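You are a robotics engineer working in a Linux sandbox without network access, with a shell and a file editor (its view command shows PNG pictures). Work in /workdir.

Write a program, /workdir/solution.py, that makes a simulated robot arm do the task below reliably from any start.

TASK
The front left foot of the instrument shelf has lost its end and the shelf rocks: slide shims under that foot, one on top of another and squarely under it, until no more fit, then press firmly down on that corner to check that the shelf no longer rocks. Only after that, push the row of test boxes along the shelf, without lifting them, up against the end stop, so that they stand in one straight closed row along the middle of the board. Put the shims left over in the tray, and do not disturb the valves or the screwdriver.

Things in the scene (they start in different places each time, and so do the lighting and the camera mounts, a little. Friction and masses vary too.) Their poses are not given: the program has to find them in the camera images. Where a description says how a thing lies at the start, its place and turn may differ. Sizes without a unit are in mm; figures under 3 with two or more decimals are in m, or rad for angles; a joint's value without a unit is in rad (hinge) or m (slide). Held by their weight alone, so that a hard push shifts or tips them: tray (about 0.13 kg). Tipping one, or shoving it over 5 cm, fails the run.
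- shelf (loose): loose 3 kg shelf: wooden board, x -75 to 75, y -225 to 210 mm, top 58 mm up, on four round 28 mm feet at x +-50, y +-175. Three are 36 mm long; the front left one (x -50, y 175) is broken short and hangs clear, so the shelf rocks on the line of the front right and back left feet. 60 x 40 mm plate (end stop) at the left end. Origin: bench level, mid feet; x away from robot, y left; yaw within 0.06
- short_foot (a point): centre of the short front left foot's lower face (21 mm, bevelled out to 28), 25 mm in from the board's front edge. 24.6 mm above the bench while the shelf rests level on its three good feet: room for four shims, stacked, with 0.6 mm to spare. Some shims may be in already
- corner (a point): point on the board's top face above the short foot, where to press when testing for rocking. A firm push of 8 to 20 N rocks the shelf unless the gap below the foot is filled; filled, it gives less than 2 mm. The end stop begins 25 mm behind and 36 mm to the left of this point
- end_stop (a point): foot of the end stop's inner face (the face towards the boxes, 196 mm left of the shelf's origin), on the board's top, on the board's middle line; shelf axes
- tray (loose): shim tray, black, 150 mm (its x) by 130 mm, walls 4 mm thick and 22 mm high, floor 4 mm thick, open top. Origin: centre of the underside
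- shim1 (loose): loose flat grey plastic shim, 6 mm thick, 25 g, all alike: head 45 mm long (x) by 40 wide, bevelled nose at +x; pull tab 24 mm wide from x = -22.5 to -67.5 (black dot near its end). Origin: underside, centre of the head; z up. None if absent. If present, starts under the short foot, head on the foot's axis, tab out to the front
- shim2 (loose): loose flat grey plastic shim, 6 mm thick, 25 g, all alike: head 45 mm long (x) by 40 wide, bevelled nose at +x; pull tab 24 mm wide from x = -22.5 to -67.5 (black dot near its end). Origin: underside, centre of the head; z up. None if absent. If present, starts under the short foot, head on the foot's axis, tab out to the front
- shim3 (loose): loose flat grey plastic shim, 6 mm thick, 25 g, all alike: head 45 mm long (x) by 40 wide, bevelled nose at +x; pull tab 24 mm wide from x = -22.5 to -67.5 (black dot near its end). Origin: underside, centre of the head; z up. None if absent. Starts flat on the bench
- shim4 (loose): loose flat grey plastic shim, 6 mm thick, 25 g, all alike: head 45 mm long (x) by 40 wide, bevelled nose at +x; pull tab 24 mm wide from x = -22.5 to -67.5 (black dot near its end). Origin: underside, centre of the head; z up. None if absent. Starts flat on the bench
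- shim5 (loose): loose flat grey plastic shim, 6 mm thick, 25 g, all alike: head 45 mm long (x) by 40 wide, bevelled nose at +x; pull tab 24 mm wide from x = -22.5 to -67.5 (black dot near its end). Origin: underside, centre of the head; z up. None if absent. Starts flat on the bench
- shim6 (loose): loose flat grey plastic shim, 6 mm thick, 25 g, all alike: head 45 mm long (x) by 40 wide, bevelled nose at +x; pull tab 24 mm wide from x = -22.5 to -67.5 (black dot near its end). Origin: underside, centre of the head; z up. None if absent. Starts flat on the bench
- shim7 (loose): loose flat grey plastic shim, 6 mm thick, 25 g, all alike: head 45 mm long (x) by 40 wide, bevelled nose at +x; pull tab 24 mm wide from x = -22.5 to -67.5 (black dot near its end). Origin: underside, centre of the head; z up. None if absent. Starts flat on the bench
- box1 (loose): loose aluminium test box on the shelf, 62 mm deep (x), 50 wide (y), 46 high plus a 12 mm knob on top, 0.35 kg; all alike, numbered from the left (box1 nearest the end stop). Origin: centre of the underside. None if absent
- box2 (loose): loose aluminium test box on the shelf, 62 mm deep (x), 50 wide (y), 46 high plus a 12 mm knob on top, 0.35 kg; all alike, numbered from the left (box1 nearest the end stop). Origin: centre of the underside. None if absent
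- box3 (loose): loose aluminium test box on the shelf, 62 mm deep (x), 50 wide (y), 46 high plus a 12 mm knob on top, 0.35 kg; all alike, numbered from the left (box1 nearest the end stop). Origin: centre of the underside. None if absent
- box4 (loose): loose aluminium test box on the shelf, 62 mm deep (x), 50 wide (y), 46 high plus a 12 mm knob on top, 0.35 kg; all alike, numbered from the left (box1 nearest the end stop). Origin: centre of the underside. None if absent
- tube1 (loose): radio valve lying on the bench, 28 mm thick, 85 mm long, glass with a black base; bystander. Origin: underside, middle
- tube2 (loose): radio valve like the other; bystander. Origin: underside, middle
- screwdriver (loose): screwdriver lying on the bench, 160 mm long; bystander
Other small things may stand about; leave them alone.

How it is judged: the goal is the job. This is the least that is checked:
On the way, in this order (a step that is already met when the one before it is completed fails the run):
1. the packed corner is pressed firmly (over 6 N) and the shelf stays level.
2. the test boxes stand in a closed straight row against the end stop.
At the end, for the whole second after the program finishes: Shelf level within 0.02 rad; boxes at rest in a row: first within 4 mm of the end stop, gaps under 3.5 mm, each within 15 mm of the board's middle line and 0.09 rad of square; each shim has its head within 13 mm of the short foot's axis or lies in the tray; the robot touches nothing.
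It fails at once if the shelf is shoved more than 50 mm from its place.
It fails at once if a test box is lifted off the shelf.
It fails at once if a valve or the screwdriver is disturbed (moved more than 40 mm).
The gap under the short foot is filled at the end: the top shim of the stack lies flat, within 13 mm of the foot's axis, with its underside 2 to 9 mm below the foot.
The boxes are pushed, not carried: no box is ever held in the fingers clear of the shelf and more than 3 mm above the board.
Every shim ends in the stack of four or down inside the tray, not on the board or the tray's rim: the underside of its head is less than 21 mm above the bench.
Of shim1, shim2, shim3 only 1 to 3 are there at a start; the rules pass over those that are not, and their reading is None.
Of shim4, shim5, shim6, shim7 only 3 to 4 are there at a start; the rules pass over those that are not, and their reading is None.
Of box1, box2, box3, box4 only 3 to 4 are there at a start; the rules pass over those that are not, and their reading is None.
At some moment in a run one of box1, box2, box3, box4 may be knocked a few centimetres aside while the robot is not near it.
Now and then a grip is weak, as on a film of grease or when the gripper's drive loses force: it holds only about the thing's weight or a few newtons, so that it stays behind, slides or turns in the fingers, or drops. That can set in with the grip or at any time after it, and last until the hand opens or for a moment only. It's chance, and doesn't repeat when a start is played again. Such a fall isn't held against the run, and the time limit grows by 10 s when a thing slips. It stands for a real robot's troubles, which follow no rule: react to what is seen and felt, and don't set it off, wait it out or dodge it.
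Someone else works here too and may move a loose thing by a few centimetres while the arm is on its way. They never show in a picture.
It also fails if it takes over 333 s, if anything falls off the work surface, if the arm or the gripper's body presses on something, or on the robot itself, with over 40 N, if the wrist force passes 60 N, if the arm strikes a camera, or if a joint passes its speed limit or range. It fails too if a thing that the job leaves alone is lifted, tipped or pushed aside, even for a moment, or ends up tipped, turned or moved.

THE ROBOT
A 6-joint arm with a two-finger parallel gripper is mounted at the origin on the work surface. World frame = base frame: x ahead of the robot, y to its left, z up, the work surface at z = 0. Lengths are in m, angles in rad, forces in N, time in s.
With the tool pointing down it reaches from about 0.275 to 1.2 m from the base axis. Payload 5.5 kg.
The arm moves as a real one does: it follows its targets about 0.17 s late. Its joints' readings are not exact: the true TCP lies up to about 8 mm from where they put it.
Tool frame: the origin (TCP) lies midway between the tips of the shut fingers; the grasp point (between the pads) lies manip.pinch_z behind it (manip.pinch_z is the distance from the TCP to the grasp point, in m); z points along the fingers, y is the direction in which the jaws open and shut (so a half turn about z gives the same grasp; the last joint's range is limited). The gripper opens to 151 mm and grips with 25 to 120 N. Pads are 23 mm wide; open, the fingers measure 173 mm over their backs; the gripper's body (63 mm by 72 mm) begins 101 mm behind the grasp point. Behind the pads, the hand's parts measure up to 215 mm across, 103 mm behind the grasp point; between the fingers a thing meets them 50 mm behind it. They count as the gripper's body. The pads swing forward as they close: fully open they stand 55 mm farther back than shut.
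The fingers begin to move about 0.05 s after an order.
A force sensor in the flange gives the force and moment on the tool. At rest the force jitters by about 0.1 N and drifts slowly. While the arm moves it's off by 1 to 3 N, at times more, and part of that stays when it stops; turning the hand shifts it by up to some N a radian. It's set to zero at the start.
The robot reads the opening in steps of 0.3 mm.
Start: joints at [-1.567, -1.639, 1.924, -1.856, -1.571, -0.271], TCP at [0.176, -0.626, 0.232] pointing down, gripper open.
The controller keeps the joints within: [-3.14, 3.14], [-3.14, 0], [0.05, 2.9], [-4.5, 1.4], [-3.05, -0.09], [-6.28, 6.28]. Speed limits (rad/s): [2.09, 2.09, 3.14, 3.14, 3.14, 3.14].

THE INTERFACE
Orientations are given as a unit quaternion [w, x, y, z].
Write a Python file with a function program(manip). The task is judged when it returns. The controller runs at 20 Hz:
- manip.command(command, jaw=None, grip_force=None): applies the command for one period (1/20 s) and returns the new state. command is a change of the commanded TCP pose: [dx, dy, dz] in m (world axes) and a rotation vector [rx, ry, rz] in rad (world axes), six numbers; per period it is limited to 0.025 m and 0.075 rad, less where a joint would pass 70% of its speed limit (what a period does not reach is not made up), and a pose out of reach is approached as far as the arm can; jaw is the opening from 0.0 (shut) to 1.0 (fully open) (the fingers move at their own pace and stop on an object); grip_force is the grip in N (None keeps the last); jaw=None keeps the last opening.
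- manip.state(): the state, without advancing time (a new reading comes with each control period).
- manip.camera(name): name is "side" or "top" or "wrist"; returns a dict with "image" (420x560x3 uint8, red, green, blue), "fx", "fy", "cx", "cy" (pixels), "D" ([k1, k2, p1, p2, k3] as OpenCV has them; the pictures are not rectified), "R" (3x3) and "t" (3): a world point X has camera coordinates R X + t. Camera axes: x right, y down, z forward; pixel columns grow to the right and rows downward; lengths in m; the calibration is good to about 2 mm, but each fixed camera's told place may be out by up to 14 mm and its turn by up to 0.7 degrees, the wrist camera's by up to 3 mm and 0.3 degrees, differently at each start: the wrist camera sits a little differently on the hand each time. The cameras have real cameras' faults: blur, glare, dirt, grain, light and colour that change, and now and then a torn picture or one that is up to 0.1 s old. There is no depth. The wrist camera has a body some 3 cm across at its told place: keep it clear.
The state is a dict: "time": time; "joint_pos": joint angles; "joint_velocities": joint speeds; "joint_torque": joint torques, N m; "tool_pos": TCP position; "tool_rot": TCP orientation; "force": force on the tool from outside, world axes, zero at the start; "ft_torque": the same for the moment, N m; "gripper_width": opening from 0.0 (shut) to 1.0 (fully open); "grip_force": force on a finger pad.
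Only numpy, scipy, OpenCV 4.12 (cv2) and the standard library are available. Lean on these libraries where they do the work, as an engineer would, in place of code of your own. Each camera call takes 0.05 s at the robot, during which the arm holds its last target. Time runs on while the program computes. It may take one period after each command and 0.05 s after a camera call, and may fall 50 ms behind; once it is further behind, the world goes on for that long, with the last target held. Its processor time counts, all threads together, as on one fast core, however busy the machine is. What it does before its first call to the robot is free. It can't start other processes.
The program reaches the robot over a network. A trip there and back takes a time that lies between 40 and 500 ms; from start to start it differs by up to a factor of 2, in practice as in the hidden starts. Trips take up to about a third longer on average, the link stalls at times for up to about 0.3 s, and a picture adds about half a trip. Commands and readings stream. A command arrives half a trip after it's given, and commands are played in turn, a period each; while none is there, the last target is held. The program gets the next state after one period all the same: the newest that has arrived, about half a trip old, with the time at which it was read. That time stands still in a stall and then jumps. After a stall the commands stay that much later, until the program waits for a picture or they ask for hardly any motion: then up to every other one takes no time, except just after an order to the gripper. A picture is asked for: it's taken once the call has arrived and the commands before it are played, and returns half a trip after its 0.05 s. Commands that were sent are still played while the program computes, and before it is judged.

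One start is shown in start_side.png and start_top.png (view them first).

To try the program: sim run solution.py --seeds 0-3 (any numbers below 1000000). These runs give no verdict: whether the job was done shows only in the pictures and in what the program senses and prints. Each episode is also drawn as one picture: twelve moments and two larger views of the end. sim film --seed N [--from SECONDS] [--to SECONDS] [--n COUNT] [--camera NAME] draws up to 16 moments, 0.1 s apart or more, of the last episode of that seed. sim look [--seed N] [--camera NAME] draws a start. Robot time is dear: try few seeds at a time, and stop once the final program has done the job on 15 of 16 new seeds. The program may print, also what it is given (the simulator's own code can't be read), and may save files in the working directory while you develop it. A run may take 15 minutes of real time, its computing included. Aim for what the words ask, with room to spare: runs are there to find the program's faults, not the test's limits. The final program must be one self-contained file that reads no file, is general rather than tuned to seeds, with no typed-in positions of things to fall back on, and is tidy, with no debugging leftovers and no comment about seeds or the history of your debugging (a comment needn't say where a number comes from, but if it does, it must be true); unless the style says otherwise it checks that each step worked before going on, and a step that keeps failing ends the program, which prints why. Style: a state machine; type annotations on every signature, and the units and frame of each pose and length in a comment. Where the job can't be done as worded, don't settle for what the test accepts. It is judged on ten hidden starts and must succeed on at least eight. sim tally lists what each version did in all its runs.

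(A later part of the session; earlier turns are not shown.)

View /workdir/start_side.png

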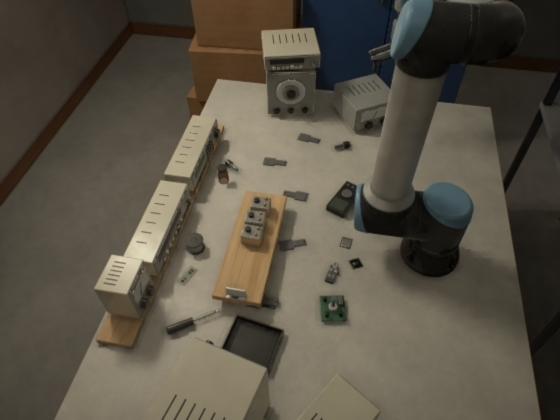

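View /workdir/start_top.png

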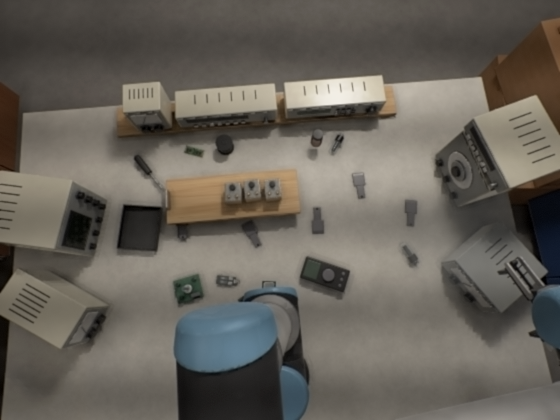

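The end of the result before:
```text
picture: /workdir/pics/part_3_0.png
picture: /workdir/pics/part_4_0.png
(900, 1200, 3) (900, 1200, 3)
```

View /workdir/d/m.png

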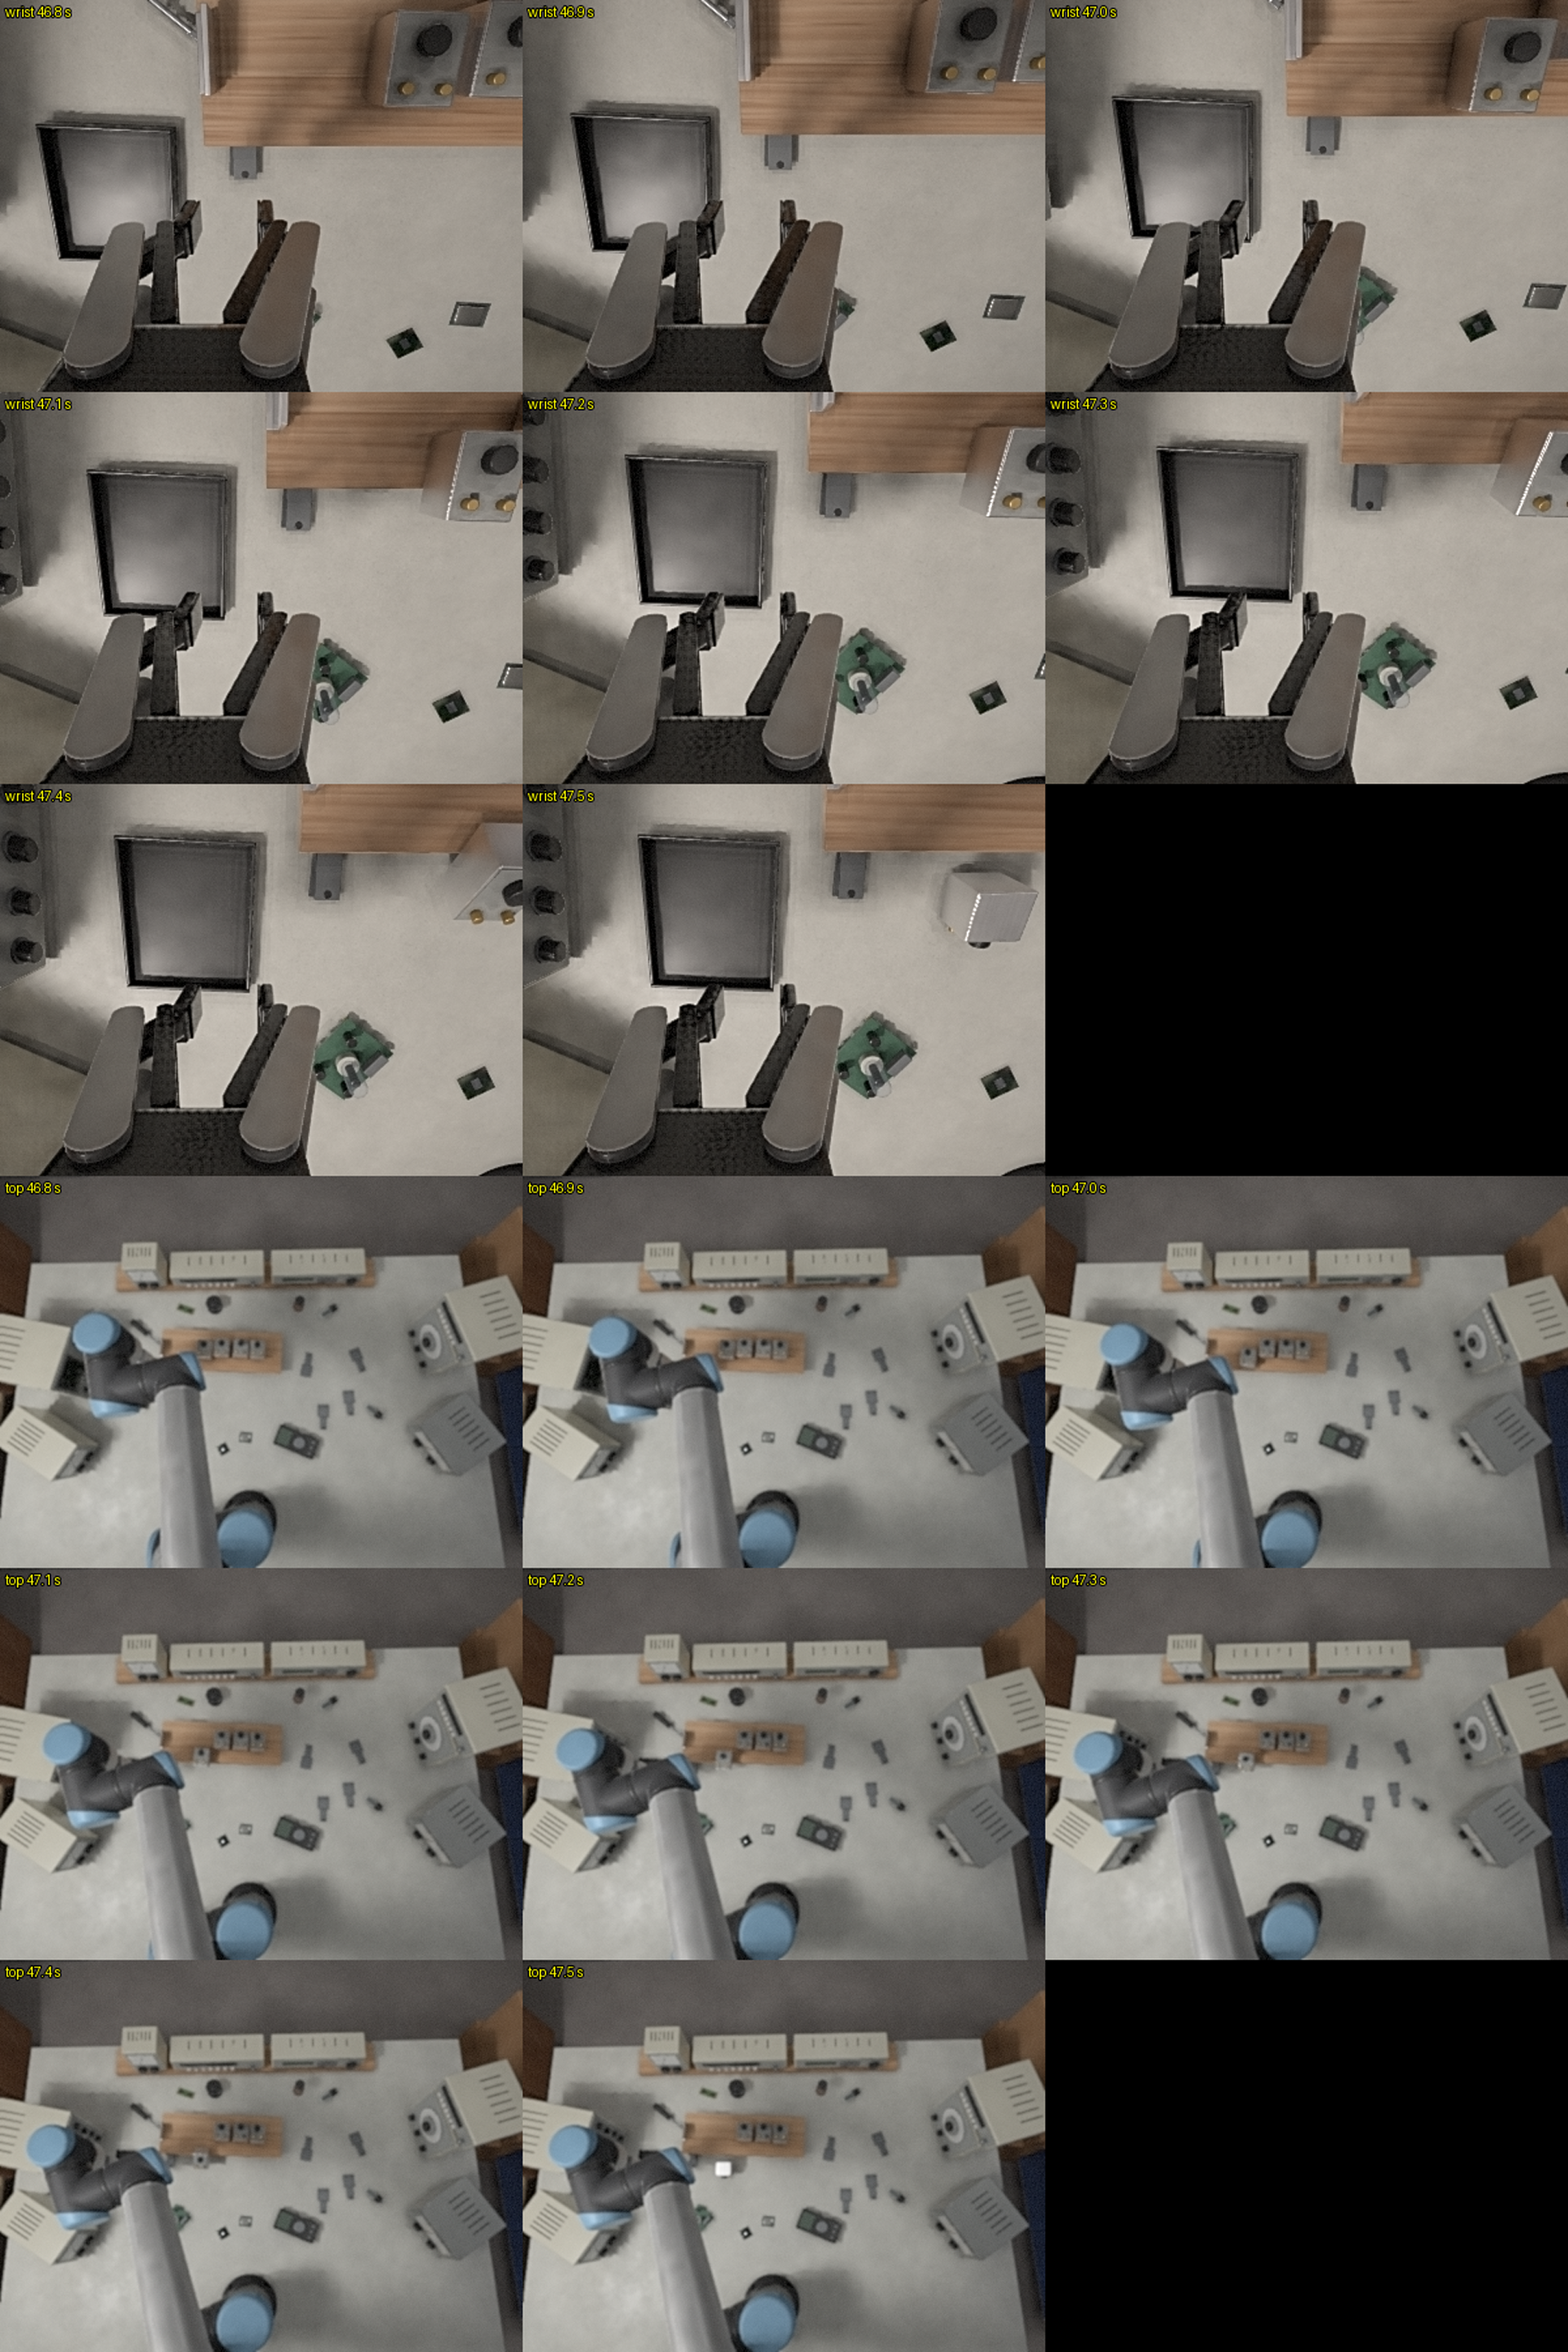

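```bash
cd /workdir/dev; python3 - <<'E'
from ed import ed
s=open('/workdir/solution.py').read()
a=s.index('    def check_stack(self)');b=s.index('    def touch(self')
ed(s[a:b],'''    def check_stack(self) -> State:
        """Count the shims under the foot from the height of the top one's dot, seen from two sides."""
        for baseline in (0.14, 0.20):
            views, before = self.look_at_foot(baseline), self.shelf
            if not self.refit_shelf(views, 0.015) or (abs(self.shelf[0] - before[0]) > 0.004 and not self.swept):
                self.report("the shelf is not where it was")
                return State.SURVEY
            views = [view.without(self.shelf, [BOARD_BLOCK]) for view in views]
            seat = compose(self.shelf, SEATED)
            top = find_top_shim(views, seat)
            if top is not None or (self.stacked == 0 and not shows_tab(views, seat)):
                break
        else:
            self.report("the top shim of the stack is not clear to see")
            return State.SURVEY
        if self.bench_z is None:
            self.bench_z = self.touch(BOARD_FRONT - 0.075, FOOT_Y, self.shelf[2])
            self.report(f"bench z {self.bench_z:.4f} seen {self.shelf[2]:.4f}")
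        if top is not None:
            self.top_shim = relative(self.shelf, top)
            height = top[2] + SHIM_THICKNESS
            if self.dot_error is None:
                x, y, _, _ = compose(self.top_shim, BY_TAB.pose)
                self.dot_error = height - self.touch(min(x, BOARD_FRONT - 0.026), y, height)
            self.report(f"layers {(height - self.dot_error - self.bench_z) / SHIM_THICKNESS:.2f} {self.dot_error:.4f}")
            self.stacked = round((height - self.dot_error - self.bench_z) / SHIM_THICKNESS)
        offset = (self.top_shim - SEATED)[:2]
        self.report(f"{self.stacked} shims under the foot, the top one's dot is off by {np.round(1000 * offset, 1)} mm")
        if self.stacked > 0 and np.linalg.norm(offset) > (0.005 if self.visits[State.INSERT] else 0.013):
            return State.RESEAT
        return self.next_step()

    def look_at_foot(self, baseline: float) -> list[View]:
        """Two views of the stack's tabs, `baseline` (m) apart along the shelf."""
        views = []
        ys = FOOT_Y - CAMERA_Y + np.array([-0.5, 0.5]) * baseline
        for y in sorted(ys, key=lambda y: abs(y - relative(self.shelf, self.arm.target)[1])):
            self.travel(self.on_shelf(BOARD_FRONT - 0.01 - CAMERA_X, y, HOVER_Z), BY_TAB.opening)
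            if self.camera_shift is None and not views:
                self.calibrate_camera()
            views.append(self.look())
        return views

''',
'''def find_boxes(''','''def find_top_shim(views: Sequence[View], seat: Array) -> Array | None:
    """World pose of the top shim of the stack, from its dot alone; `seat` is the world pose of a first shim.

    The yaw is taken to be the seat's, since the tabs below blur the top one's outline.
    """
    centres = [compose(seat, [-0.02, 0, layer * SHIM_THICKNESS, 0]) for layer in range(FULL_STACK)]
    guesses = [pose for centre in centres for _, pose in search(views, (DOT,), centre, (0.045, 0.025), [0.0], 0.001, 2)]
    dots = [fit(views, (DOT,), guess, (0.02, 0.02, 0.02, 1e-5), reach=0.003, tolerance=0.0012) for guess in guesses]
    dots = [dot for dot in dots if dot.quality > 0.75 and dot.contrast > 0.1 and abs(dot.pose[2] - seat[2] - 0.009) < 0.014]
    print([(round(d.quality, 2), round(float(d.contrast), 2), round(d.pose[2], 4)) for d in dots])
    return max(dots, key=lambda dot: dot.quality ** 2 * dot.contrast).pose if dots else None


def shows_tab(views: Sequence[View], seat: Array) -> bool:
    """Whether a tab's outline shows at the world pose of a first shim in the stack."""
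    score, _ = search(views, (TAB,), seat, (0.01, 0.015), np.linspace(-0.2, 0.2, 5), 0.001)[0]
    print("tab score", score)
    return score > 0.45


def find_boxes(''',
'''        visits: Counter[State] = Counter()
        state = State.SURVEY
        while state is not State.DONE:
            visits[state] += 1
            if visits[state] > MAX_VISITS[state]:''','''        state = State.SURVEY
        while state is not State.DONE:
            self.visits[state] += 1
            if self.visits[state] > MAX_VISITS[state]:''',
'''        self.report("done")
''','''        if len(self.boxes) < self.box_count:
            raise Failure("a box has left the shelf and may not be lifted back; the rest of the job is done")
        self.report("done")
''',
'''        self.stacked = 0
''','''        self.visits: Counter[State] = Counter()
        self.box_count = 0  # the most boxes seen on the shelf
        self.stacked = 0
''',
'LANE_X = -0.165  # TCP line on which a held shim can turn clear of the board','LANE_X = -0.185  # TCP line on which a held shim can turn clear of the board and of any box that overhangs it',
'''        if not self.boxes:
            return State.CHECK_ROW''','''        if not self.visits[State.CHECK_ROW]:
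            return State.CHECK_ROW''',
'''        views = [view.without(self.shelf, [BOARD_BLOCK]) for view in views]
        centres = [at_height''','''        self.read_row(views[1])
        views = [view.without(self.shelf, [BOARD_BLOCK]) for view in views]
        centres = [at_height''',
'''        stations.sort(key=lambda station: np.linalg.norm(station[:2] - self.arm.target[:2]))
''','''        if relative(self.shelf, self.arm.target)[1] > -0.07:
            stations.reverse()
''',
'''        self.swept = True
        if self.bench_z''','''        self.swept = True
        if not self.tested and any(map(self.is_stray, self.boxes)):
            return State.STRAIGHTEN
        if self.bench_z''',
'''    def next_step(self)''','''    def read_row(self, view: View) -> None:
        """Update the boxes' poses from a view of the whole board."""
        found = find_boxes(view, compose(self.shelf, [0, -0.008, BOARD_TOP, 0]), (0.075, 0.21), 6)
        self.boxes = sorted((relative(self.shelf, box) for box in found), key=lambda box: -box[1])
        self.box_count = max(self.box_count, len(self.boxes))
        self.report(f"row {np.round(self.boxes, 3).tolist()}")

    def is_stray(self, box: Array) -> bool:
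        """Whether a box (shelf-frame pose) needs nudging.

        Until the corner is tested, only one knocked so far forward that it may tip the shelf does.
        """
        return abs(box[0]) > 0.003 or abs(box[3]) > 0.04 if self.tested else box[0] < -0.03

    def next_step(self)''',
'''        self.travel(self.on_shelf(0.03 - CAMERA_X, -CAMERA_Y, ROW_VIEW_Z), MAX_OPENING)
        view = self.look()
        if not self.refit_shelf([view], 0.03):
            return State.CHECK_ROW
        found = find_boxes(view, compose(self.shelf, [0, -0.008, BOARD_TOP, 0]), (0.07, 0.21), 5)
        if len(found) < max(3, len(self.boxes)):
            self.report(f"only {len(found)} boxes are to be seen")
            return State.CHECK_ROW
        self.boxes = sorted((relative(self.shelf, box) for box in found), key=lambda box: -box[1])
''','''        for x, y in ((0.04, 0.0), (0.06, 0.03), (0.03, -0.03)):  # m, the camera over the shelf
            self.travel(self.on_shelf(x - CAMERA_X, y - CAMERA_Y, ROW_VIEW_Z), MAX_OPENING)
            view = self.look()
            self.boxes = []
            if self.refit_shelf([view], 0.03):
                self.read_row(view)
            if len(self.boxes) >= max(3, self.box_count):
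                break
        if not self.boxes:
            self.report("the boxes are not to be seen")
            return State.SURVEY
''',
'''            if abs(x) < 0.003 and abs(yaw) < 0.04:
                continue''','''            if not self.is_stray(self.boxes[index]):
                continue''',
'''            if not self.look_at_box(index):
                return State.CHECK_ROW''','''            if not self.look_at_box(index):
                return State.CHECK_ROW if self.tested else State.SURVEY''',
'''BOARD_TOP, 0.0])
        return State.PUSH_ROW''','''BOARD_TOP, 0.0])
        return State.PUSH_ROW if self.tested else State.SURVEY''',
'''        if board_distance(points) < 0.006:
            forward, right = BOARD_FRONT - 0.008 - points[:, 0].max(), BOARD_RIGHT - 0.008 - points[:, 1].max()
            way_out = turn(self.shelf[3]) @ ([forward, 0] if forward > right else [0, right])
            self.arm.glide(self.arm.target + [0, 0, 0.004, 0], 0.05)
            self.arm.glide(self.arm.target + [*way_out, 0, 0], 0.08)
''','''        forward, right = BOARD_FRONT - 0.03 - points[:, 0].max(), BOARD_RIGHT - 0.006 - points[:, 1].max()
        if max(forward, right) < 0:  # come out from under the board, or a box overhanging it, before rising
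            way_out = turn(self.shelf[3]) @ ([forward, 0] if forward + 0.024 > right else [0, right])
            self.arm.glide(self.arm.target + [0, 0, 0.04 if board_distance(points) > 0.005 else 0.008, 0], 0.15)
            self.arm.glide(self.arm.target + [*way_out, 0, 0], 0.1)
''',
'''        self.carry(self.on_shelf(x - 0.012, y, CARRY_Z))
        held = self.shim_in_hand()
        if held is None:
            return self.lost_shim()
''','''        self.carry(self.on_shelf(x - 0.018, y, CARRY_Z))
        board = fit([self.look()], BOARD, self.shelf, reach=0.012)
        self.report(f"board {(board.pose - self.shelf).round(4)} {board.support.round(2)}")
        held = self.shim_in_hand()
        if held is None:
            return self.lost_shim()
        if board.support[0] < 0.5 or np.linalg.norm(compose(board.pose, SEATED)[:2] - compose(self.shelf, SEATED)[:2]) > 0.005:
            self.report("the shelf has tipped or moved")
            return State.SET_ASIDE
''',
'''        self.put_down(spots[0])
        return self.next_step() if self.tested else State.CHECK_STACK''','''        self.put_down(spots[0])
        return State.SURVEY if self.grasp is BY_TAB else self.next_step()''',
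)
E
bash run.sh 1-3
```

```text
seed 1: stopped at 319.52 s: the program stopped with an error, or used up its computing time (319.52 s, 10.8 s of it while the program computed)
  peaks (forces smoothed over 0.04 s; joint_speed as a share of its limit): {'wrist_N': 23.41, 'joint_speed': 0.51}; upsets: ['box2 knocked at 39.1 s']
  printed:
    REC r_ec086
       7.7 s  shelf [0.5362 0.0163 0.005  0.0532] [1. 1. 1. 1. 1.]
       7.7 s  row [[0.001, 0.047, 0.058, 0.058], [-0.009, -0.016, 0.058, -0.062], [0.006, -0.141, 0.058, 0.037]]
       7.7 s  5 loose shims [[0.583, -0.271, 0.005, 0.097], [0.471, -0.469, 0.005, -0.227], [0.401, -0.38, 0.005, -0.521], [0.373, -0.207, 0.005, -3.093], [0.436, -0.025, 0.005, -0.073]] tray [0.55254645 0.36562766 0.0050144  0.11450076]
      11.5 s  camera [ 0.001  -0.0029] [0.91 1.   1.   1.  ]
      13.5 s  shelf [0.5381 0.0152 0.004  0.057 ] [1. 1. 0. 0. 0.]
    [(np.float64(1.0), 0.46, np.float64(0.0075)), (np.float64(1.0), 0.46, np.float64(0.0076)), (np.float64(1.0), 0.45, np.float64(0.0076)), (np.float64(1.0), 0.46, np.float64(0.0077))]
      19.4 s  bench z 0.0039 seen 0.0040
      23.0 s  layers 2.00 -0.0024
      23.0 s  2 shims under the foot, the top one's dot is off by [-1.2 -2.1] mm
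      28.1 s  close look [ 0.0002 -0.0004  0.      0.0094] [0.95 1.   1.  ] (-0.054, 0.0, 0.0, 0.0)
      34.5 s  bench at shim 0.0001
      36.0 s  gripped 0.0211 35.0 0.00019
      38.2 s  in hand [ 0.0003 -0.0001  0.0007 -0.0001] [1.   1.   0.89]
      40.1 s  board [ 0.0006 -0.      0.      0.0025] [1. 1. 0. 0. 0.]
      40.4 s  in hand [ 0.0004 -0.0002  0.0011 -0.0005] [0.96 1.   0.84]
      44.3 s  inserted, force [-0.4 -0.1 -0.6] opening 0.0211
      48.5 s  shelf [0.538  0.0154 0.0036 0.0574] [1. 1. 0. 0. 0.]
    [(np.float64(1.0), 0.47, np.float64(0.0136)), (np.float64(1.0), 0.46, np.float64(0.0135)), (np.float64(1.0), 0.47, np.float64(0.0137)), (np.float64(1.0), 0.47, np.float64(0.0136))]
      48.5 s  layers 3.03 -0.0024
      48.5 s  3 shims under the foot, the top one's dot is off by [-2.4  1.5] mm
      53.8 s  close look [ 0.0001 -0.0003  0.      0.0084] [1. 1. 1.] (-0.054, 0.0, 0.0, 0.0)
      60.4 s  bench at shim -0.0002
      61.9 s  gripped 0.0211 35.0 0.00017
      63.5 s  in hand [-0.0002 -0.      0.0019  0.0053] [1. 1. 1.]
      66.8 s  board [ 0.0007 -0.0001 -0.      0.0014] [1. 1. 0. 0. 0.]
      67.1 s  in hand [-0.0001 -0.0002  0.0017  0.0009] [0.94 1.   1.  ]
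      76.0 s  inserted, force [-0.3 -0.1  0.1] opening 0.0241
      80.1 s  shelf [0.538  0.0152 0.0039 0.057 ] [0.99 1.   0.   0.   0.  ]
    [(np.float64(1.0), 0.45, np.float64(0.0195)), (np.float64(1.0), 0.45, np.float64(0.0196)), (np.float64(1.0), 0.45, np.float64(0.0196)), (np.float64(1.0), 0.45, np.float64(0.0198))]
      80.1 s  layers 4.00 -0.0024
      80.1 s  4 shims under the foot, the top one's dot is off by [-21.3   1.7] mm
      94.8 s  shelf [0.538  0.0152 0.0038 0.057 ] [1. 1. 0. 0. 0.]
    [(np.float64(1.0), 0.45, np.float64(0.0196)), (np.float64(1.0), 0.45, np.float64(0.0195)), (np.float64(1.0), 0.45, np.float64(0.0197)), (np.float64(1.0), 0.45, np.float64(0.0194))]
      94.8 s  layers 4.02 -0.0024
      94.8 s  4 shims under the foot, the top one's dot is off by [0.7 1.5] mm
     102.3 s  the corner gives 0.4 mm under 13.4 N
     105.3 s  shelf [0.5379 0.0144 0.0042 0.0566] [0.9 1.  1.  1.  1. ]
     105.3 s  row [[-0.0, 0.057, 0.058, -0.301], [-0.033, 0.012, 0.058, -0.219], [0.005, -0.142, 0.058, 0.037]]
     105.3 s  boxes: off the middle [ -0.1 -33.3   5.2] mm, gaps [114.   -4.9 103.7] mm, turned [-0.3  -0.22  0.04] rad
     107.8 s  box 0 [array([ 0.0006, -0.0008, -0.    ,  0.0097])]
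     112.9 s  box 1 [array([ 0.0011, -0.0045, -0.    ,  0.0153])]
     119.2 s  box 2 [array([-0.0009, -0.0025, -0.    , -0.0017])]
     124.1 s  box -1 [array([-0.0006, -0.0001, -0.    ,  0.0052])]
     133.9 s  push drag 2.6 met True at -0.0024 [ -0.3 -11.2  -1.9]
     137.3 s  shelf [0.5378 0.0142 0.0043 0.0572] [0.97 0.95 1.   1.   1.  ]
     137.3 s  row [[-0.002, 0.172, 0.058, 0.014], [-0.001, 0.121, 0.058, -0.001], [-0.001, 0.071, 0.058, -0.008]]
     137.3 s  boxes: off the middle [-1.6 -0.7 -0.6] mm, gaps [-0.7  0.5  0.3] mm, turned [ 0.01 -0.   -0.01] rad
     142.3 s  close look [ 0.0002 -0.0009  0.     -0.003 ] [1.   0.97 1.  ] (-0.054, 0.0, 0.0, 0.0)
     148.9 s  bench at shim -0.0003
     150.4 s  gripped 0.0211 35.0 0.00016
     152.0 s  in hand [-0.0002  0.0001  0.0012  0.0041] [1. 1. 1.]
     155.9 s  tray None
     156.3 s  tray None
     156.6 s  tray None
     157.0 s  in hand [-0.0098 -0.003  -0.0163 -0.0806] [0.39 0.67 0.85]
     157.3 s  in hand [ 0.001  -0.0044  0.0058 -0.0626] [0.27 0.64 0.83]
     157.3 s  the shim has slipped
     170.2 s  shelf [0.5374 0.0131 0.0049 0.0562] [0.99 1.   0.97 1.   1.  ]
     170.2 s  row [[-0.002, 0.173, 0.058, 0.011], [-0.001, 0.122, 0.058, -0.002], [-0.001, 0.072, 0.058, -0.004]]
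     170.2 s  3 loose shims [[0.376, -0.206, 0.005, -3.107], [0.472, -0.472, 0.005, -0.228], [0.436, -0.022, 0.005, -0.046]] tray [0.55384486 0.36195329 0.00494861 0.11550598]
     176.8 s  shelf [0.5379 0.0153 0.0033 0.0569] [1. 1. 0. 0. 0.]
    [(np.float64(1.0), 0.44, np.float64(0.0195)), (np.float64(1.0), 0.44, np.float64(0.0197)), (np.float64(1.0), 0.44, np.float64(0.0196)), (np.float64(1.0), 0.44, np.float64(0.0197))]
     176.8 s  layers 3.99 -0.0024
     176.8 s  4 shims under the foot, the top one's dot is off by [0.8 1.4] mm
     181.3 s  close look [ 0.0001 -0.0006  0.      0.0085] [0.83 1.   1.  ] (-0.054, 0.0, 0.0, 0.0)
     187.6 s  bench at shim 0.0001
     189.1 s  gripped 0.0211 35.0 0.00018
     191.3 s  in hand [ 0.0006 -0.0002  0.0015  0.0003] [1. 1. 1.]
     194.4 s  tray None
     194.8 s  tray None
     195.1 s  tray None
     195.5 s  in hand [-0.0085 -0.0005 -0.0167 -0.043 ] [0.31 0.62 0.95]
     195.8 s  in hand [-0.0089 -0.0001 -0.0178 -0.0361] [0.33 0.62 0.95]
     195.8 s  the shim has slipped
     208.8 s  shelf [0.5375 0.0131 0.0048 0.0565] [0.99 1.   0.97 1.   1.  ]
     208.8 s  row [[-0.002, 0.173, 0.058, 0.012], [-0.001, 0.123, 0.058, -0.002], [-0.001, 0.072, 0.058, -0.007]]
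     208.8 s  3 loose shims [[0.376, -0.206, 0.005, -3.109], [0.472, -0.472, 0.005, -0.226], [0.437, -0.023, 0.005, -0.086]] tray [0.55393601 0.36183229 0.0047815  0.11747575]
     215.2 s  shelf [0.5379 0.0153 0.0034 0.0567] [1. 1. 0. 0. 0.]
    [(np.float64(1.0), 0.45, np.float64(0.0196)), (np.float64(1.0), 0.45, np.float64(0.0198)), (np.float64(1.0), 0.45, np.float64(0.0197)), (np.float64(1.0), 0.45, np.float64(0.0197))]
     215.2 s  layers 4.02 -0.0024
     215.2 s  4 shims under the foot, the top one's dot is off by [0.8 1.4] mm
     219.7 s  close look [ 0.     -0.0007  0.      0.0026] [0.93 1.   1.  ] (-0.054, 0.0, 0.0, 0.0)
     226.1 s  bench at shim 0.0000
     227.6 s  gripped 0.0211 35.0 0.00016
     229.8 s  in hand [ 0.0007 -0.0002  0.0016  0.0005] [1. 1. 1.]
     232.9 s  tray None
     233.2 s  tray None
     233.6 s  tray None
     233.9 s  in hand [-0.009  -0.0002 -0.0179 -0.0386] [0.33 0.62 0.95]
     234.3 s  in hand [-0.0088  0.0002 -0.0177 -0.0333] [0.24 0.62 0.95]
     234.3 s  the shim has slipped
     247.1 s  shelf [0.5375 0.0131 0.0048 0.0561] [0.99 1.   0.99 1.   1.  ]
     247.1 s  row [[-0.002, 0.173, 0.058, 0.006], [-0.001, 0.123, 0.058, -0.002], [-0.001, 0.072, 0.058, -0.007]]
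     247.1 s  3 loose shims [[0.376, -0.206, 0.005, -3.11], [0.472, -0.472, 0.005, -0.226], [0.437, -0.028, 0.005, -0.088]] tray [0.55379863 0.36194115 0.00482384 0.11738703]
     253.6 s  shelf [0.5379 0.0154 0.0032 0.0567] [1. 1. 0. 0. 0.]
    [(np.float64(1.0), 0.46, np.float64(0.0196)), (np.float64(1.0), 0.46, np.float64(0.0198)), (np.float64(1.0), 0.46, np.float64(0.02)), (np.float64(1.0), 0.46, np.float64(0.0199))]
     253.6 s  layers 4.06 -0.0024
     253.6 s  4 shims under the foot, the top one's dot is off by [0.8 1.3] mm
     258.1 s  close look [ 0.     -0.0007  0.      0.0023] [1. 1. 1.] (-0.054, 0.0, 0.0, 0.0)
     264.4 s  bench at shim 0.0000
     265.9 s  gripped 0.0211 35.0 0.00018
     268.1 s  in hand [ 0.0008 -0.0002  0.0017  0.0001] [1. 1. 1.]
     271.1 s  tray None
     271.5 s  tray None
     271.8 s  tray None
     272.2 s  in hand [-0.0091 -0.0003 -0.0186 -0.042 ] [0.29 0.62 0.95]
     272.5 s  in hand [-0.0089  0.     -0.0178 -0.0355] [0.29 0.62 0.95]
     272.5 s  the shim has slipped
     285.5 s  shelf [0.5375 0.013  0.005  0.0563] [0.99 0.95 0.99 1.   1.  ]
     285.5 s  row [[-0.002, 0.173, 0.058, 0.007], [-0.001, 0.122, 0.058, -0.005], [-0.001, 0.072, 0.058, -0.008]]
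     285.5 s  3 loose shims [[0.376, -0.206, 0.005, -3.11], [0.472, -0.472, 0.005, -0.224], [0.438, -0.023, 0.005, -0.085]] tray [0.5538819  0.3617743  0.00499201 0.11745976]
     292.0 s  shelf [0.5378 0.0154 0.0032 0.0569] [1. 1. 0. 0. 0.]
    [(np.float64(1.0), 0.45, np.float64(0.0195)), (np.float64(1.0), 0.45, np.float64(0.0197)), (np.float64(1.0), 0.45, np.float64(0.0197)), (np.float64(1.0), 0.45, np.float64(0.0197))]Traceback (most recent call last):
      File "/workdir/dev/rec.py", line 1143, in program
        _prog(_Rec(m))
        ~~~~~^^^^^^^^^
      File "/workdir/dev/rec.py", line 1123, in program
        Job(manip).run()
        ~~~~~~~~~~~~~~^^
      File "/workdir/dev/rec.py", line 607, in run
        state = steps[state]()
      File "/workdir/dev/rec.py", line 749, in survey
        self.travel(station, MAX_OPENING)
        ~~~~~~~~~~~^^^^^^^^^^^^^^^^^^^^^^
      File "/workdir/dev/rec.py", line 640, in travel
        self.arm.move(goal)
        ~~~~~~~~~~~~~^^^^^^
      File "/workdir/dev/rec.py", line 470, in move
        self.glide(goal, speed)
        ~~~~~~~~~~^^^^^^^^^^^^^
      File "/workdir/dev/rec.py", line 462, in glide
        self.step(change * share)
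        ~~~~~~~~~^^^^^^^^^^^^^^^^
      File "/workdir/dev/rec.py", line 429, in step
        self.state = self.manip.command([*change[:3], 0.0, 0.0, change[3]], **jaws)
                     ~~~~~~~~~~~~~~~~~~^^^^^^^^^^^^^^^^^^^^^^^^^^^^^^^^^^^^^^^^^^^^
      File "/workdir/dev/rec.py", line 1134, in command
        if len(s.log)>=10: _pk.dump(('log',s.log),s.f); s.f.flush(); s.log=[]
                                                        ~~~~~~~~~^^
    OSError: [Errno 27] File too large
    
     292.0 s  layers 3.98 -0.0024
     292.0 s  4 shims under the foot, the top one's dot is off by [0.7 1.4] mm
     296.5 s  close look [ 0.0001 -0.0007  0.      0.005 ] [0.98 1.   1.  ] (-0.054, 0.0, 0.0, 0.0)
     302.8 s  bench at shim 0.0001
     304.3 s  gripped 0.0211 35.0 0.00016
     306.5 s  in hand [ 0.0008 -0.0002  0.0017  0.0007] [1. 1. 1.]
     309.5 s  tray None
     309.9 s  tray None
     310.2 s  tray None
     310.6 s  in hand [-0.0085 -0.     -0.0173 -0.0357] [0.29 0.62 0.95]
     310.9 s  in hand [-0.0089 -0.0016 -0.0181 -0.0618] [0.43 0.62 1.  ]
     310.9 s  the shim has slipped
    Exception ignored in: <_io.BufferedWriter name='/workdir/d/r_ec086.pkl'>
    OSError: [Errno 27] File too large
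seed 2: ran (188.38 s, 16.35 s of it while the program computed)
  peaks (forces smoothed over 0.04 s; joint_speed as a share of its limit): {'wrist_N': 18.01, 'joint_speed': 0.45}; upsets: ['tray was moved 19 mm at 10.2 s', 'box4 knocked at 51.6 s']
  printed:
    REC r_ce481
       7.1 s  shelf [ 0.5653  0.0273  0.0024 -0.048 ] [1. 1. 1. 1. 1.]
       7.1 s  row [[0.003, 0.049, 0.058, -0.034], [0.0, -0.015, 0.058, -0.023], [0.007, -0.078, 0.058, -0.006], [0.003, -0.143, 0.058, -0.049]]
       7.1 s  4 loose shims [[0.451, -0.525, 0.002, -0.05], [0.565, -0.346, 0.002, 0.434], [0.429, 0.094, 0.002, -0.11], [0.386, -0.231, 0.002, -3.079]] tray [ 0.53644001  0.34310854  0.00241842 -0.01460274]
      10.8 s  camera [ 0.0012 -0.0004] [1. 1. 1. 1.]
      12.6 s  shelf [ 0.5663  0.0297  0.0067 -0.0491] [1. 1. 0. 0. 0.]
    []
    tab score 0.10507162660360336
      19.3 s  bench z 0.0038 seen 0.0067
      19.3 s  0 shims under the foot, the top one's dot is off by [0. 0.] mm
      23.7 s  close look [ 0.0002 -0.0003  0.     -0.0019] [0.98 1.   0.85] (-0.054, 0.0, 0.0, 0.0)
      29.4 s  bench at shim 0.0002
      30.8 s  gripped 0.0211 35.0 0.00019
      32.3 s  in hand [ 0.0006 -0.0004  0.001   0.001 ] [1.  1.  0.9]
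      33.7 s  board [ 0.0001 -0.0005 -0.     -0.0036] [1. 1. 0. 0. 0.]
      34.0 s  in hand [ 0.0008 -0.0005  0.0011  0.001 ] [1.   1.   0.85]
      37.9 s  inserted, force [-0.2 -0.1  0.3] opening 0.0211
      41.9 s  shelf [ 0.5661  0.0298  0.0063 -0.0484] [1. 1. 0. 0. 0.]
    [(np.float64(1.0), 0.32, np.float64(0.0017)), (np.float64(1.0), 0.32, np.float64(0.0014))]
      46.0 s  layers 1.00 -0.0024
      46.0 s  1 shims under the foot, the top one's dot is off by [-2.4  0.9] mm
      51.8 s  close look [0.0009 0.0002 0.     0.0018] [1.   0.97 0.8 ] (-0.054, 0.0, 0.0, 0.0)
      57.3 s  bench at shim -0.0000
      58.7 s  gripped 0.0211 35.0 0.00018
      60.1 s  in hand [ 0.0005 -0.0002  0.0002  0.0037] [1.  1.  0.9]
      63.5 s  board [ 0.0005 -0.0003 -0.     -0.0019] [1. 1. 0. 0. 0.]
      63.8 s  in hand [ 0.0005 -0.0003  0.0003  0.0005] [0.86 1.   0.75]
      67.5 s  inserted, force [-0.5 -0.3 -0. ] opening 0.0211
      71.4 s  shelf [ 0.5663  0.0297  0.0062 -0.049 ] [1. 1. 0. 0. 0.]
    [(np.float64(1.0), 0.32, np.float64(0.0078)), (np.float64(1.0), 0.32, np.float64(0.0079)), (np.float64(1.0), 0.32, np.float64(0.0079))]
      71.4 s  layers 2.07 -0.0024
      71.4 s  2 shims under the foot, the top one's dot is off by [-2.8  0.7] mm
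      75.2 s  there is no shim where one was seen
      81.0 s  close look [0.     0.0009 0.     0.0062] [1. 1. 1.] (-0.054, 0.0, 0.0, 0.0)
      86.6 s  bench at shim -0.0001
      88.1 s  gripped 0.0211 35.0 0.00018
      89.5 s  in hand [ 0.0008 -0.0004  0.0011 -0.003 ] [1.   0.87 1.  ]
      93.5 s  board [ 0.0002 -0.0003 -0.     -0.0026] [1. 1. 0. 0. 0.]
      93.8 s  in hand [ 0.0004 -0.0006  0.0003 -0.0038] [0.84 1.   0.8 ]
      97.5 s  inserted, force [-0.4 -0.2 -0.2] opening 0.0211
     101.3 s  shelf [ 0.5662  0.0297  0.0062 -0.0484] [1. 1. 0. 0. 0.]
    [(np.float64(1.0), 0.34, np.float64(0.0135)), (np.float64(1.0), 0.34, np.float64(0.0137)), (np.float64(1.0), 0.34, np.float64(0.0138)), (np.float64(1.0), 0.34, np.float64(0.0138))]
     101.3 s  layers 3.05 -0.0024
     101.3 s  3 shims under the foot, the top one's dot is off by [-2.4  0.7] mm
     101.3 s  a shim is needed but none is known
     107.2 s  shelf [ 0.5665  0.0266  0.0031 -0.0473] [1.   0.75 1.   1.   0.88]
     107.2 s  row [[0.003, 0.049, 0.058, -0.041], [0.0, -0.015, 0.058, -0.025], [0.005, -0.071, 0.058, -0.203], [-0.021, -0.121, 0.058, -0.131]]
     107.2 s  0 loose shims [] tray [ 0.55451575  0.33339672  0.00306985 -0.01786475]
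     113.5 s  shelf [ 0.5663  0.0297  0.0063 -0.0478] [1. 1. 0. 0. 0.]
    [(np.float64(1.0), 0.34, np.float64(0.0139)), (np.float64(1.0), 0.34, np.float64(0.0139)), (np.float64(1.0), 0.34, np.float64(0.014)), (np.float64(1.0), 0.33, np.float64(0.0144))]
     113.5 s  layers 3.08 -0.0024
     113.5 s  3 shims under the foot, the top one's dot is off by [-2.4  0.8] mm
     113.5 s  a shim is needed but none is known
     119.4 s  shelf [ 0.5666  0.0266  0.0028 -0.046 ] [1.   0.6  1.   1.   0.88]
     119.4 s  row [[0.003, 0.049, 0.058, -0.043], [-0.0, -0.015, 0.058, -0.019], [0.005, -0.071, 0.058, -0.208], [-0.021, -0.121, 0.058, -0.137]]
     119.4 s  0 loose shims [] tray [ 0.55447734  0.33344701  0.00278863 -0.01777678]
     125.6 s  shelf [ 0.5662  0.0297  0.0063 -0.0487] [1. 1. 0. 0. 0.]
    [(np.float64(1.0), 0.33, np.float64(0.0137)), (np.float64(1.0), 0.33, np.float64(0.0141)), (np.float64(1.0), 0.33, np.float64(0.014)), (np.float64(1.0), 0.33, np.float64(0.0139))]
     125.6 s  layers 3.09 -0.0024
     125.6 s  3 shims under the foot, the top one's dot is off by [-2.4  0.8] mm
     125.6 s  a shim is needed but none is known
     131.7 s  shelf [ 0.5665  0.0266  0.0032 -0.0472] [1.   0.78 1.   1.   0.88]
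     131.7 s  row [[0.003, 0.049, 0.058, -0.04], [0.0, -0.015, 0.058, -0.026], [0.006, -0.071, 0.058, -0.203], [-0.021, -0.121, 0.058, -0.127]]
     131.7 s  0 loose shims [] tray [ 0.55444084  0.33335932  0.00315689 -0.01573882]
     137.9 s  shelf [ 0.5663  0.0297  0.0063 -0.0476] [1. 1. 0. 0. 0.]
    [(np.float64(1.0), 0.33, np.float64(0.0138)), (np.float64(1.0), 0.33, np.float64(0.014)), (np.float64(1.0), 0.33, np.float64(0.0141)), (np.float64(1.0), 0.33, np.float64(0.0141))]
     137.9 s  layers 3.10 -0.0024
     137.9 s  3 shims under the foot, the top one's dot is off by [-2.3  0.9] mm
     137.9 s  a shim is needed but none is known
     143.9 s  shelf [ 0.5666  0.0265  0.0029 -0.0465] [1.   0.62 1.   1.   0.88]
     143.9 s  row [[0.003, 0.049, 0.058, -0.043], [-0.0, -0.015, 0.058, -0.021], [0.005, -0.071, 0.058, -0.206], [-0.021, -0.121, 0.058, -0.136]]
     143.9 s  0 loose shims [] tray [ 0.5544269   0.33348703  0.00286992 -0.01886095]
     150.1 s  shelf [ 0.5662  0.0297  0.0062 -0.0488] [1. 1. 0. 0. 0.]
    [(np.float64(1.0), 0.34, np.float64(0.0138)), (np.float64(1.0), 0.34, np.float64(0.0139)), (np.float64(1.0), 0.34, np.float64(0.0139)), (np.float64(1.0), 0.34, np.float64(0.014))]
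     150.1 s  layers 3.09 -0.0024
     150.1 s  3 shims under the foot, the top one's dot is off by [-2.4  0.7] mm
     150.1 s  a shim is needed but none is known
     156.1 s  shelf [ 0.5665  0.0266  0.0032 -0.047 ] [1.   0.82 1.   1.   0.88]
     156.1 s  row [[0.003, 0.049, 0.058, -0.037], [0.0, -0.015, 0.058, -0.024], [0.006, -0.071, 0.058, -0.205], [-0.021, -0.121, 0.058, -0.129]]
     156.1 s  0 loose shims [] tray [ 0.5540931   0.33339713  0.00323723 -0.01907516]
     162.4 s  shelf [ 0.5662  0.0297  0.0063 -0.0478] [1. 1. 0. 0. 0.]
    [(np.float64(1.0), 0.33, np.float64(0.0141)), (np.float64(1.0), 0.33, np.float64(0.014)), (np.float64(1.0), 0.33, np.float64(0.0141)), (np.float64(1.0), 0.33, np.float64(0.014))]
     162.4 s  layers 3.09 -0.0024
     162.4 s  3 shims under the foot, the top one's dot is off by [-2.2  0.9] mm
     162.4 s  a shim is needed but none is known
     168.3 s  shelf [ 0.5666  0.0266  0.0029 -0.046 ] [1.   0.62 1.   1.   0.88]
     168.3 s  row [[0.003, 0.049, 0.058, -0.042], [-0.0, -0.015, 0.058, -0.023], [0.005, -0.071, 0.058, -0.205], [-0.021, -0.121, 0.058, -0.132]]
     168.3 s  0 loose shims [] tray [ 0.55426446  0.3334949   0.00294732 -0.01653201]
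     174.6 s  shelf [ 0.5662  0.0297  0.0063 -0.0492] [1. 1. 0. 0. 0.]
    [(np.float64(1.0), 0.33, np.float64(0.0141)), (np.float64(1.0), 0.33, np.float64(0.014)), (np.float64(1.0), 0.33, np.float64(0.0142)), (np.float64(1.0), 0.32, np.float64(0.014))]
     174.6 s  layers 3.14 -0.0024
     174.6 s  3 shims under the foot, the top one's dot is off by [-2.5  0.7] mm
     174.6 s  a shim is needed but none is known
     180.7 s  shelf [ 0.5665  0.0266  0.0032 -0.0473] [1.   0.82 1.   1.   0.88]
     180.7 s  row [[0.003, 0.049, 0.058, -0.04], [0.0, -0.015, 0.058, -0.026], [0.005, -0.071, 0.058, -0.206], [-0.021, -0.121, 0.058, -0.129]]
     180.7 s  0 loose shims [] tray [ 0.55447366  0.33341845  0.00321751 -0.01721206]
     187.0 s  shelf [ 0.5662  0.0297  0.0063 -0.0479] [1. 1. 0. 0. 0.]
    [(np.float64(1.0), 0.34, np.float64(0.0137)), (np.float64(1.0), 0.34, np.float64(0.014)), (np.float64(1.0), 0.34, np.float64(0.014)), (np.float64(1.0), 0.34, np.float64(0.014))]
     187.0 s  layers 3.10 -0.0024
     187.0 s  3 shims under the foot, the top one's dot is off by [-2.3  0.8] mm
     187.0 s  a shim is needed but none is known
    Stopped: SURVEY was tried 8 times without finishing the job
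seed 3: ran (191.07 s, 7.41 s of it while the program computed)
  peaks (forces smoothed over 0.04 s; joint_speed as a share of its limit): {'wrist_N': 19.58, 'joint_speed': 0.6}; upsets: ['tray was moved 25 mm at 10.0 s', 'box3 knocked at 34.4 s']
  printed:
    REC r_ad46b
       7.1 s  shelf [5.395e-01 2.000e-04 7.200e-03 1.000e-02] [1.   0.68 1.   1.   0.62]
       7.1 s  row [[0.003, 0.049, 0.058, 0.008], [-0.003, -0.014, 0.058, -0.053], [0.006, -0.077, 0.058, 0.042]]
       7.1 s  5 loose shims [[0.543, -0.373, 0.007, 0.366], [0.372, -0.208, 0.007, 3.008], [0.399, -0.328, 0.007, -0.066], [0.432, -0.019, 0.007, -0.277], [0.515, -0.258, 0.007, 0.232]] tray [ 0.55178555  0.41217185  0.00715072 -0.16171792]
      11.0 s  camera [ 0.    -0.002] [1.  1.  1.  0.1]
      12.8 s  shelf [0.5404 0.0013 0.0033 0.0152] [1. 1. 0. 0. 0.]
    [(np.float64(1.0), 0.54, np.float64(0.0021)), (np.float64(1.0), 0.54, np.float64(0.002)), (np.float64(1.0), 0.54, np.float64(0.002))]
      17.7 s  bench z 0.0039 seen 0.0033
      21.3 s  layers 0.99 -0.0019
      21.3 s  1 shims under the foot, the top one's dot is off by [-2.3  2.8] mm
      26.0 s  close look [ 0.0009 -0.001   0.      0.004 ] [1.   0.87 1.  ] (-0.054, 0.0, 0.0, 0.0)
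      31.6 s  bench at shim 0.0001
      33.0 s  gripped 0.0211 34.9 0.00017
      35.1 s  in hand [ 0.0008 -0.0009  0.0033  0.011 ] [0.86 1.   1.  ]
      36.8 s  board [ 0.0009 -0.0005 -0.     -0.0046] [1. 1. 0. 0. 0.]
      37.1 s  in hand [ 0.0006 -0.001   0.0038  0.0041] [0.78 0.87 0.94]
      40.9 s  inserted, force [-0.5  0.3  0. ] opening 0.0211
      44.8 s  shelf [0.5403 0.0012 0.0032 0.014 ] [1. 1. 0. 0. 0.]
    [(np.float64(1.0), 0.54, np.float64(0.0087)), (np.float64(1.0), 0.54, np.float64(0.0088)), (np.float64(1.0), 0.55, np.float64(0.0089)), (np.float64(1.0), 0.55, np.float64(0.0089))]
      44.8 s  layers 2.14 -0.0019
      44.8 s  2 shims under the foot, the top one's dot is off by [-2.5  1.4] mm
      49.8 s  close look [ 0.001  -0.0007  0.      0.0017] [1.   0.89 1.  ] (-0.054, 0.0, 0.0, 0.0)
      55.6 s  bench at shim -0.0002
      57.0 s  gripped 0.0211 34.9 0.00018
      58.5 s  in hand [ 0.0002 -0.0007  0.0032  0.012 ] [1. 1. 1.]
      61.0 s  board [ 0.0009 -0.0004 -0.     -0.0043] [1. 1. 0. 0. 0.]
      61.3 s  in hand [ 0.0001 -0.0009  0.0038  0.0074] [0.76 0.93 0.94]
      65.1 s  inserted, force [-0.2 -0.1 -0.1] opening 0.0211
      69.0 s  shelf [0.5403 0.0012 0.0031 0.0135] [1. 1. 0. 0. 0.]
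    [(np.float64(1.0), 0.56, np.float64(0.0145)), (np.float64(1.0), 0.56, np.float64(0.0144)), (np.float64(1.0), 0.56, np.float64(0.0146)), (np.float64(1.0), 0.56, np.float64(0.0143))]
      69.0 s  layers 3.08 -0.0019
      69.0 s  3 shims under the foot, the top one's dot is off by [-2.5  1.4] mm
      74.2 s  close look [ 0.0003 -0.0005  0.      0.0003] [1.   0.95 1.  ] (-0.054, 0.0, 0.0, 0.0)
      80.0 s  bench at shim -0.0001
      81.5 s  gripped 0.0211 34.9 0.00016
      82.9 s  in hand [ 0.0002 -0.0006  0.0029  0.0088] [1. 1. 1.]
      86.5 s  board [ 0.0009 -0.0004 -0.     -0.004 ] [1. 1. 0. 0. 0.]
      86.8 s  in hand [ 0.0006 -0.0014  0.0053 -0.0009] [0.8  0.73 0.94]
      95.6 s  inserted, force [-0.2  0.1 -0.1] opening 0.0211
      99.6 s  shelf [0.5403 0.0012 0.0032 0.0138] [1. 1. 0. 0. 0.]
    [(np.float64(1.0), 0.56, np.float64(0.0203)), (np.float64(1.0), 0.56, np.float64(0.0206)), (np.float64(1.0), 0.56, np.float64(0.0202))]
      99.6 s  layers 4.03 -0.0019
      99.6 s  4 shims under the foot, the top one's dot is off by [-3.1  1.5] mm
     106.4 s  the corner gives 0.4 mm under 13.2 N
     109.3 s  shelf [ 0.5405 -0.0007  0.0062  0.0116] [1. 1. 1. 1. 1.]
     109.3 s  row [[0.003, 0.049, 0.058, -0.023], [-0.006, -0.002, 0.058, -0.047], [-0.004, -0.052, 0.058, -0.038]]
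     109.3 s  boxes: off the middle [ 2.9 -6.3 -4.2] mm, gaps [121.9   0.7   0. ] mm, turned [-0.02 -0.05 -0.04] rad
     111.9 s  box 1 [array([ 0.0007,  0.0005, -0.    ,  0.0211])]
     116.7 s  box 2 [array([ 0.0007, -0.0006, -0.    ,  0.0233])]
     121.1 s  box -1 [array([ 0.0006, -0.0002, -0.    ,  0.0042])]
     128.9 s  push drag 2.1 met True at -0.0004 [ -1.2 -11.1  -1.5]
     132.2 s  shelf [ 0.5401 -0.0008  0.0066  0.0118] [1. 1. 1. 1. 1.]
     132.2 s  row [[0.003, 0.172, 0.058, -0.006], [0.0, 0.122, 0.058, -0.01], [-0.0, 0.071, 0.058, -0.008]]
     132.2 s  boxes: off the middle [ 2.8  0.  -0. ] mm, gaps [-0.9  0.4  0.2] mm, turned [-0.01 -0.01 -0.01] rad
     138.2 s  close look [0.0004 0.0005 0.     0.006 ] [1.   0.87 1.  ] (-0.054, 0.0, 0.0, 0.0)
     144.0 s  bench at shim -0.0002
     145.4 s  gripped 0.0211 35.0 0.00018
     147.1 s  in hand [ 0.0003 -0.0009  0.0025  0.0079] [1.   0.73 1.  ]
     152.1 s  tray Match(pose=array([ 0.5474756 ,  0.41844353,  0.0071507 , -1.72484884]), support=array([0.75324675]), quality=np.float64(0.7532467532467533), seen=0.6875, contrast=np.float32(1.0557468))
     152.4 s  in hand [-0.0137 -0.0064 -0.0251 -0.1374] [0.22 0.   1.  ]
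     152.7 s  in hand [-0.01   -0.0069 -0.017  -0.1284] [0.27 0.09 1.  ]
     152.7 s  the shim has slipped
     165.0 s  shelf [ 0.5394 -0.0016  0.007   0.0104] [1.   0.82 1.   1.   0.69]
     165.0 s  row [[0.003, 0.173, 0.058, 0.003], [0.0, 0.123, 0.058, -0.009], [0.0, 0.072, 0.058, -0.016]]
     165.0 s  2 loose shims [[0.431, -0.021, 0.007, -0.251], [0.515, -0.261, 0.007, 0.225]] tray [ 0.53866514  0.43213605  0.00698703 -0.1575968 ]
     171.3 s  shelf [0.5404 0.0013 0.0029 0.013 ] [1. 1. 0. 0. 0.]
    [(np.float64(1.0), 0.56, np.float64(0.0202)), (np.float64(1.0), 0.56, np.float64(0.0207)), (np.float64(1.0), 0.56, np.float64(0.0205))]
     171.3 s  layers 4.04 -0.0019
     171.3 s  4 shims under the foot, the top one's dot is off by [-3.3  1.4] mm
     173.5 s  there is no shim where one was seen
     176.0 s  there is no shim where one was seen
     182.6 s  shelf [ 0.5395 -0.0015  0.0068  0.011 ] [1.   0.85 1.   1.   0.88]
     182.6 s  row [[0.003, 0.173, 0.058, 0.013], [-0.0, 0.123, 0.058, -0.006], [0.0, 0.072, 0.058, -0.009]]
     182.6 s  0 loose shims [] tray [ 0.53879104  0.43276282  0.00675859 -0.15322201]
     187.8 s  shelf [0.5404 0.0014 0.0026 0.0147] [1. 1. 0. 0. 0.]
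    [(np.float64(1.0), 0.56, np.float64(0.0205)), (np.float64(1.0), 0.55, np.float64(0.0206)), (np.float64(1.0), 0.55, np.float64(0.0207))]
     187.8 s  layers 4.08 -0.0019
     187.8 s  4 shims under the foot, the top one's dot is off by [-3.   1.5] mm
     189.5 s  shelf [ 0.5401 -0.0008  0.0063  0.0114] [1. 1. 1. 1. 1.]
     189.5 s  row [[0.003, 0.172, 0.058, -0.005], [-0.0, 0.122, 0.058, -0.009], [-0.0, 0.071, 0.058, -0.014]]
     189.5 s  boxes: off the middle [ 2.6 -0.1 -0. ] mm, gaps [-1.   0.4  0.4] mm, turned [-0.   -0.01 -0.01] rad
     189.5 s  done
seed 1 drawn, picture: /workdir/pics/film_8_1.png
seed 2 drawn, picture: /workdir/pics/film_8_2.png
seed 3 drawn, picture: /workdir/pics/film_8_3.png
3 run
```

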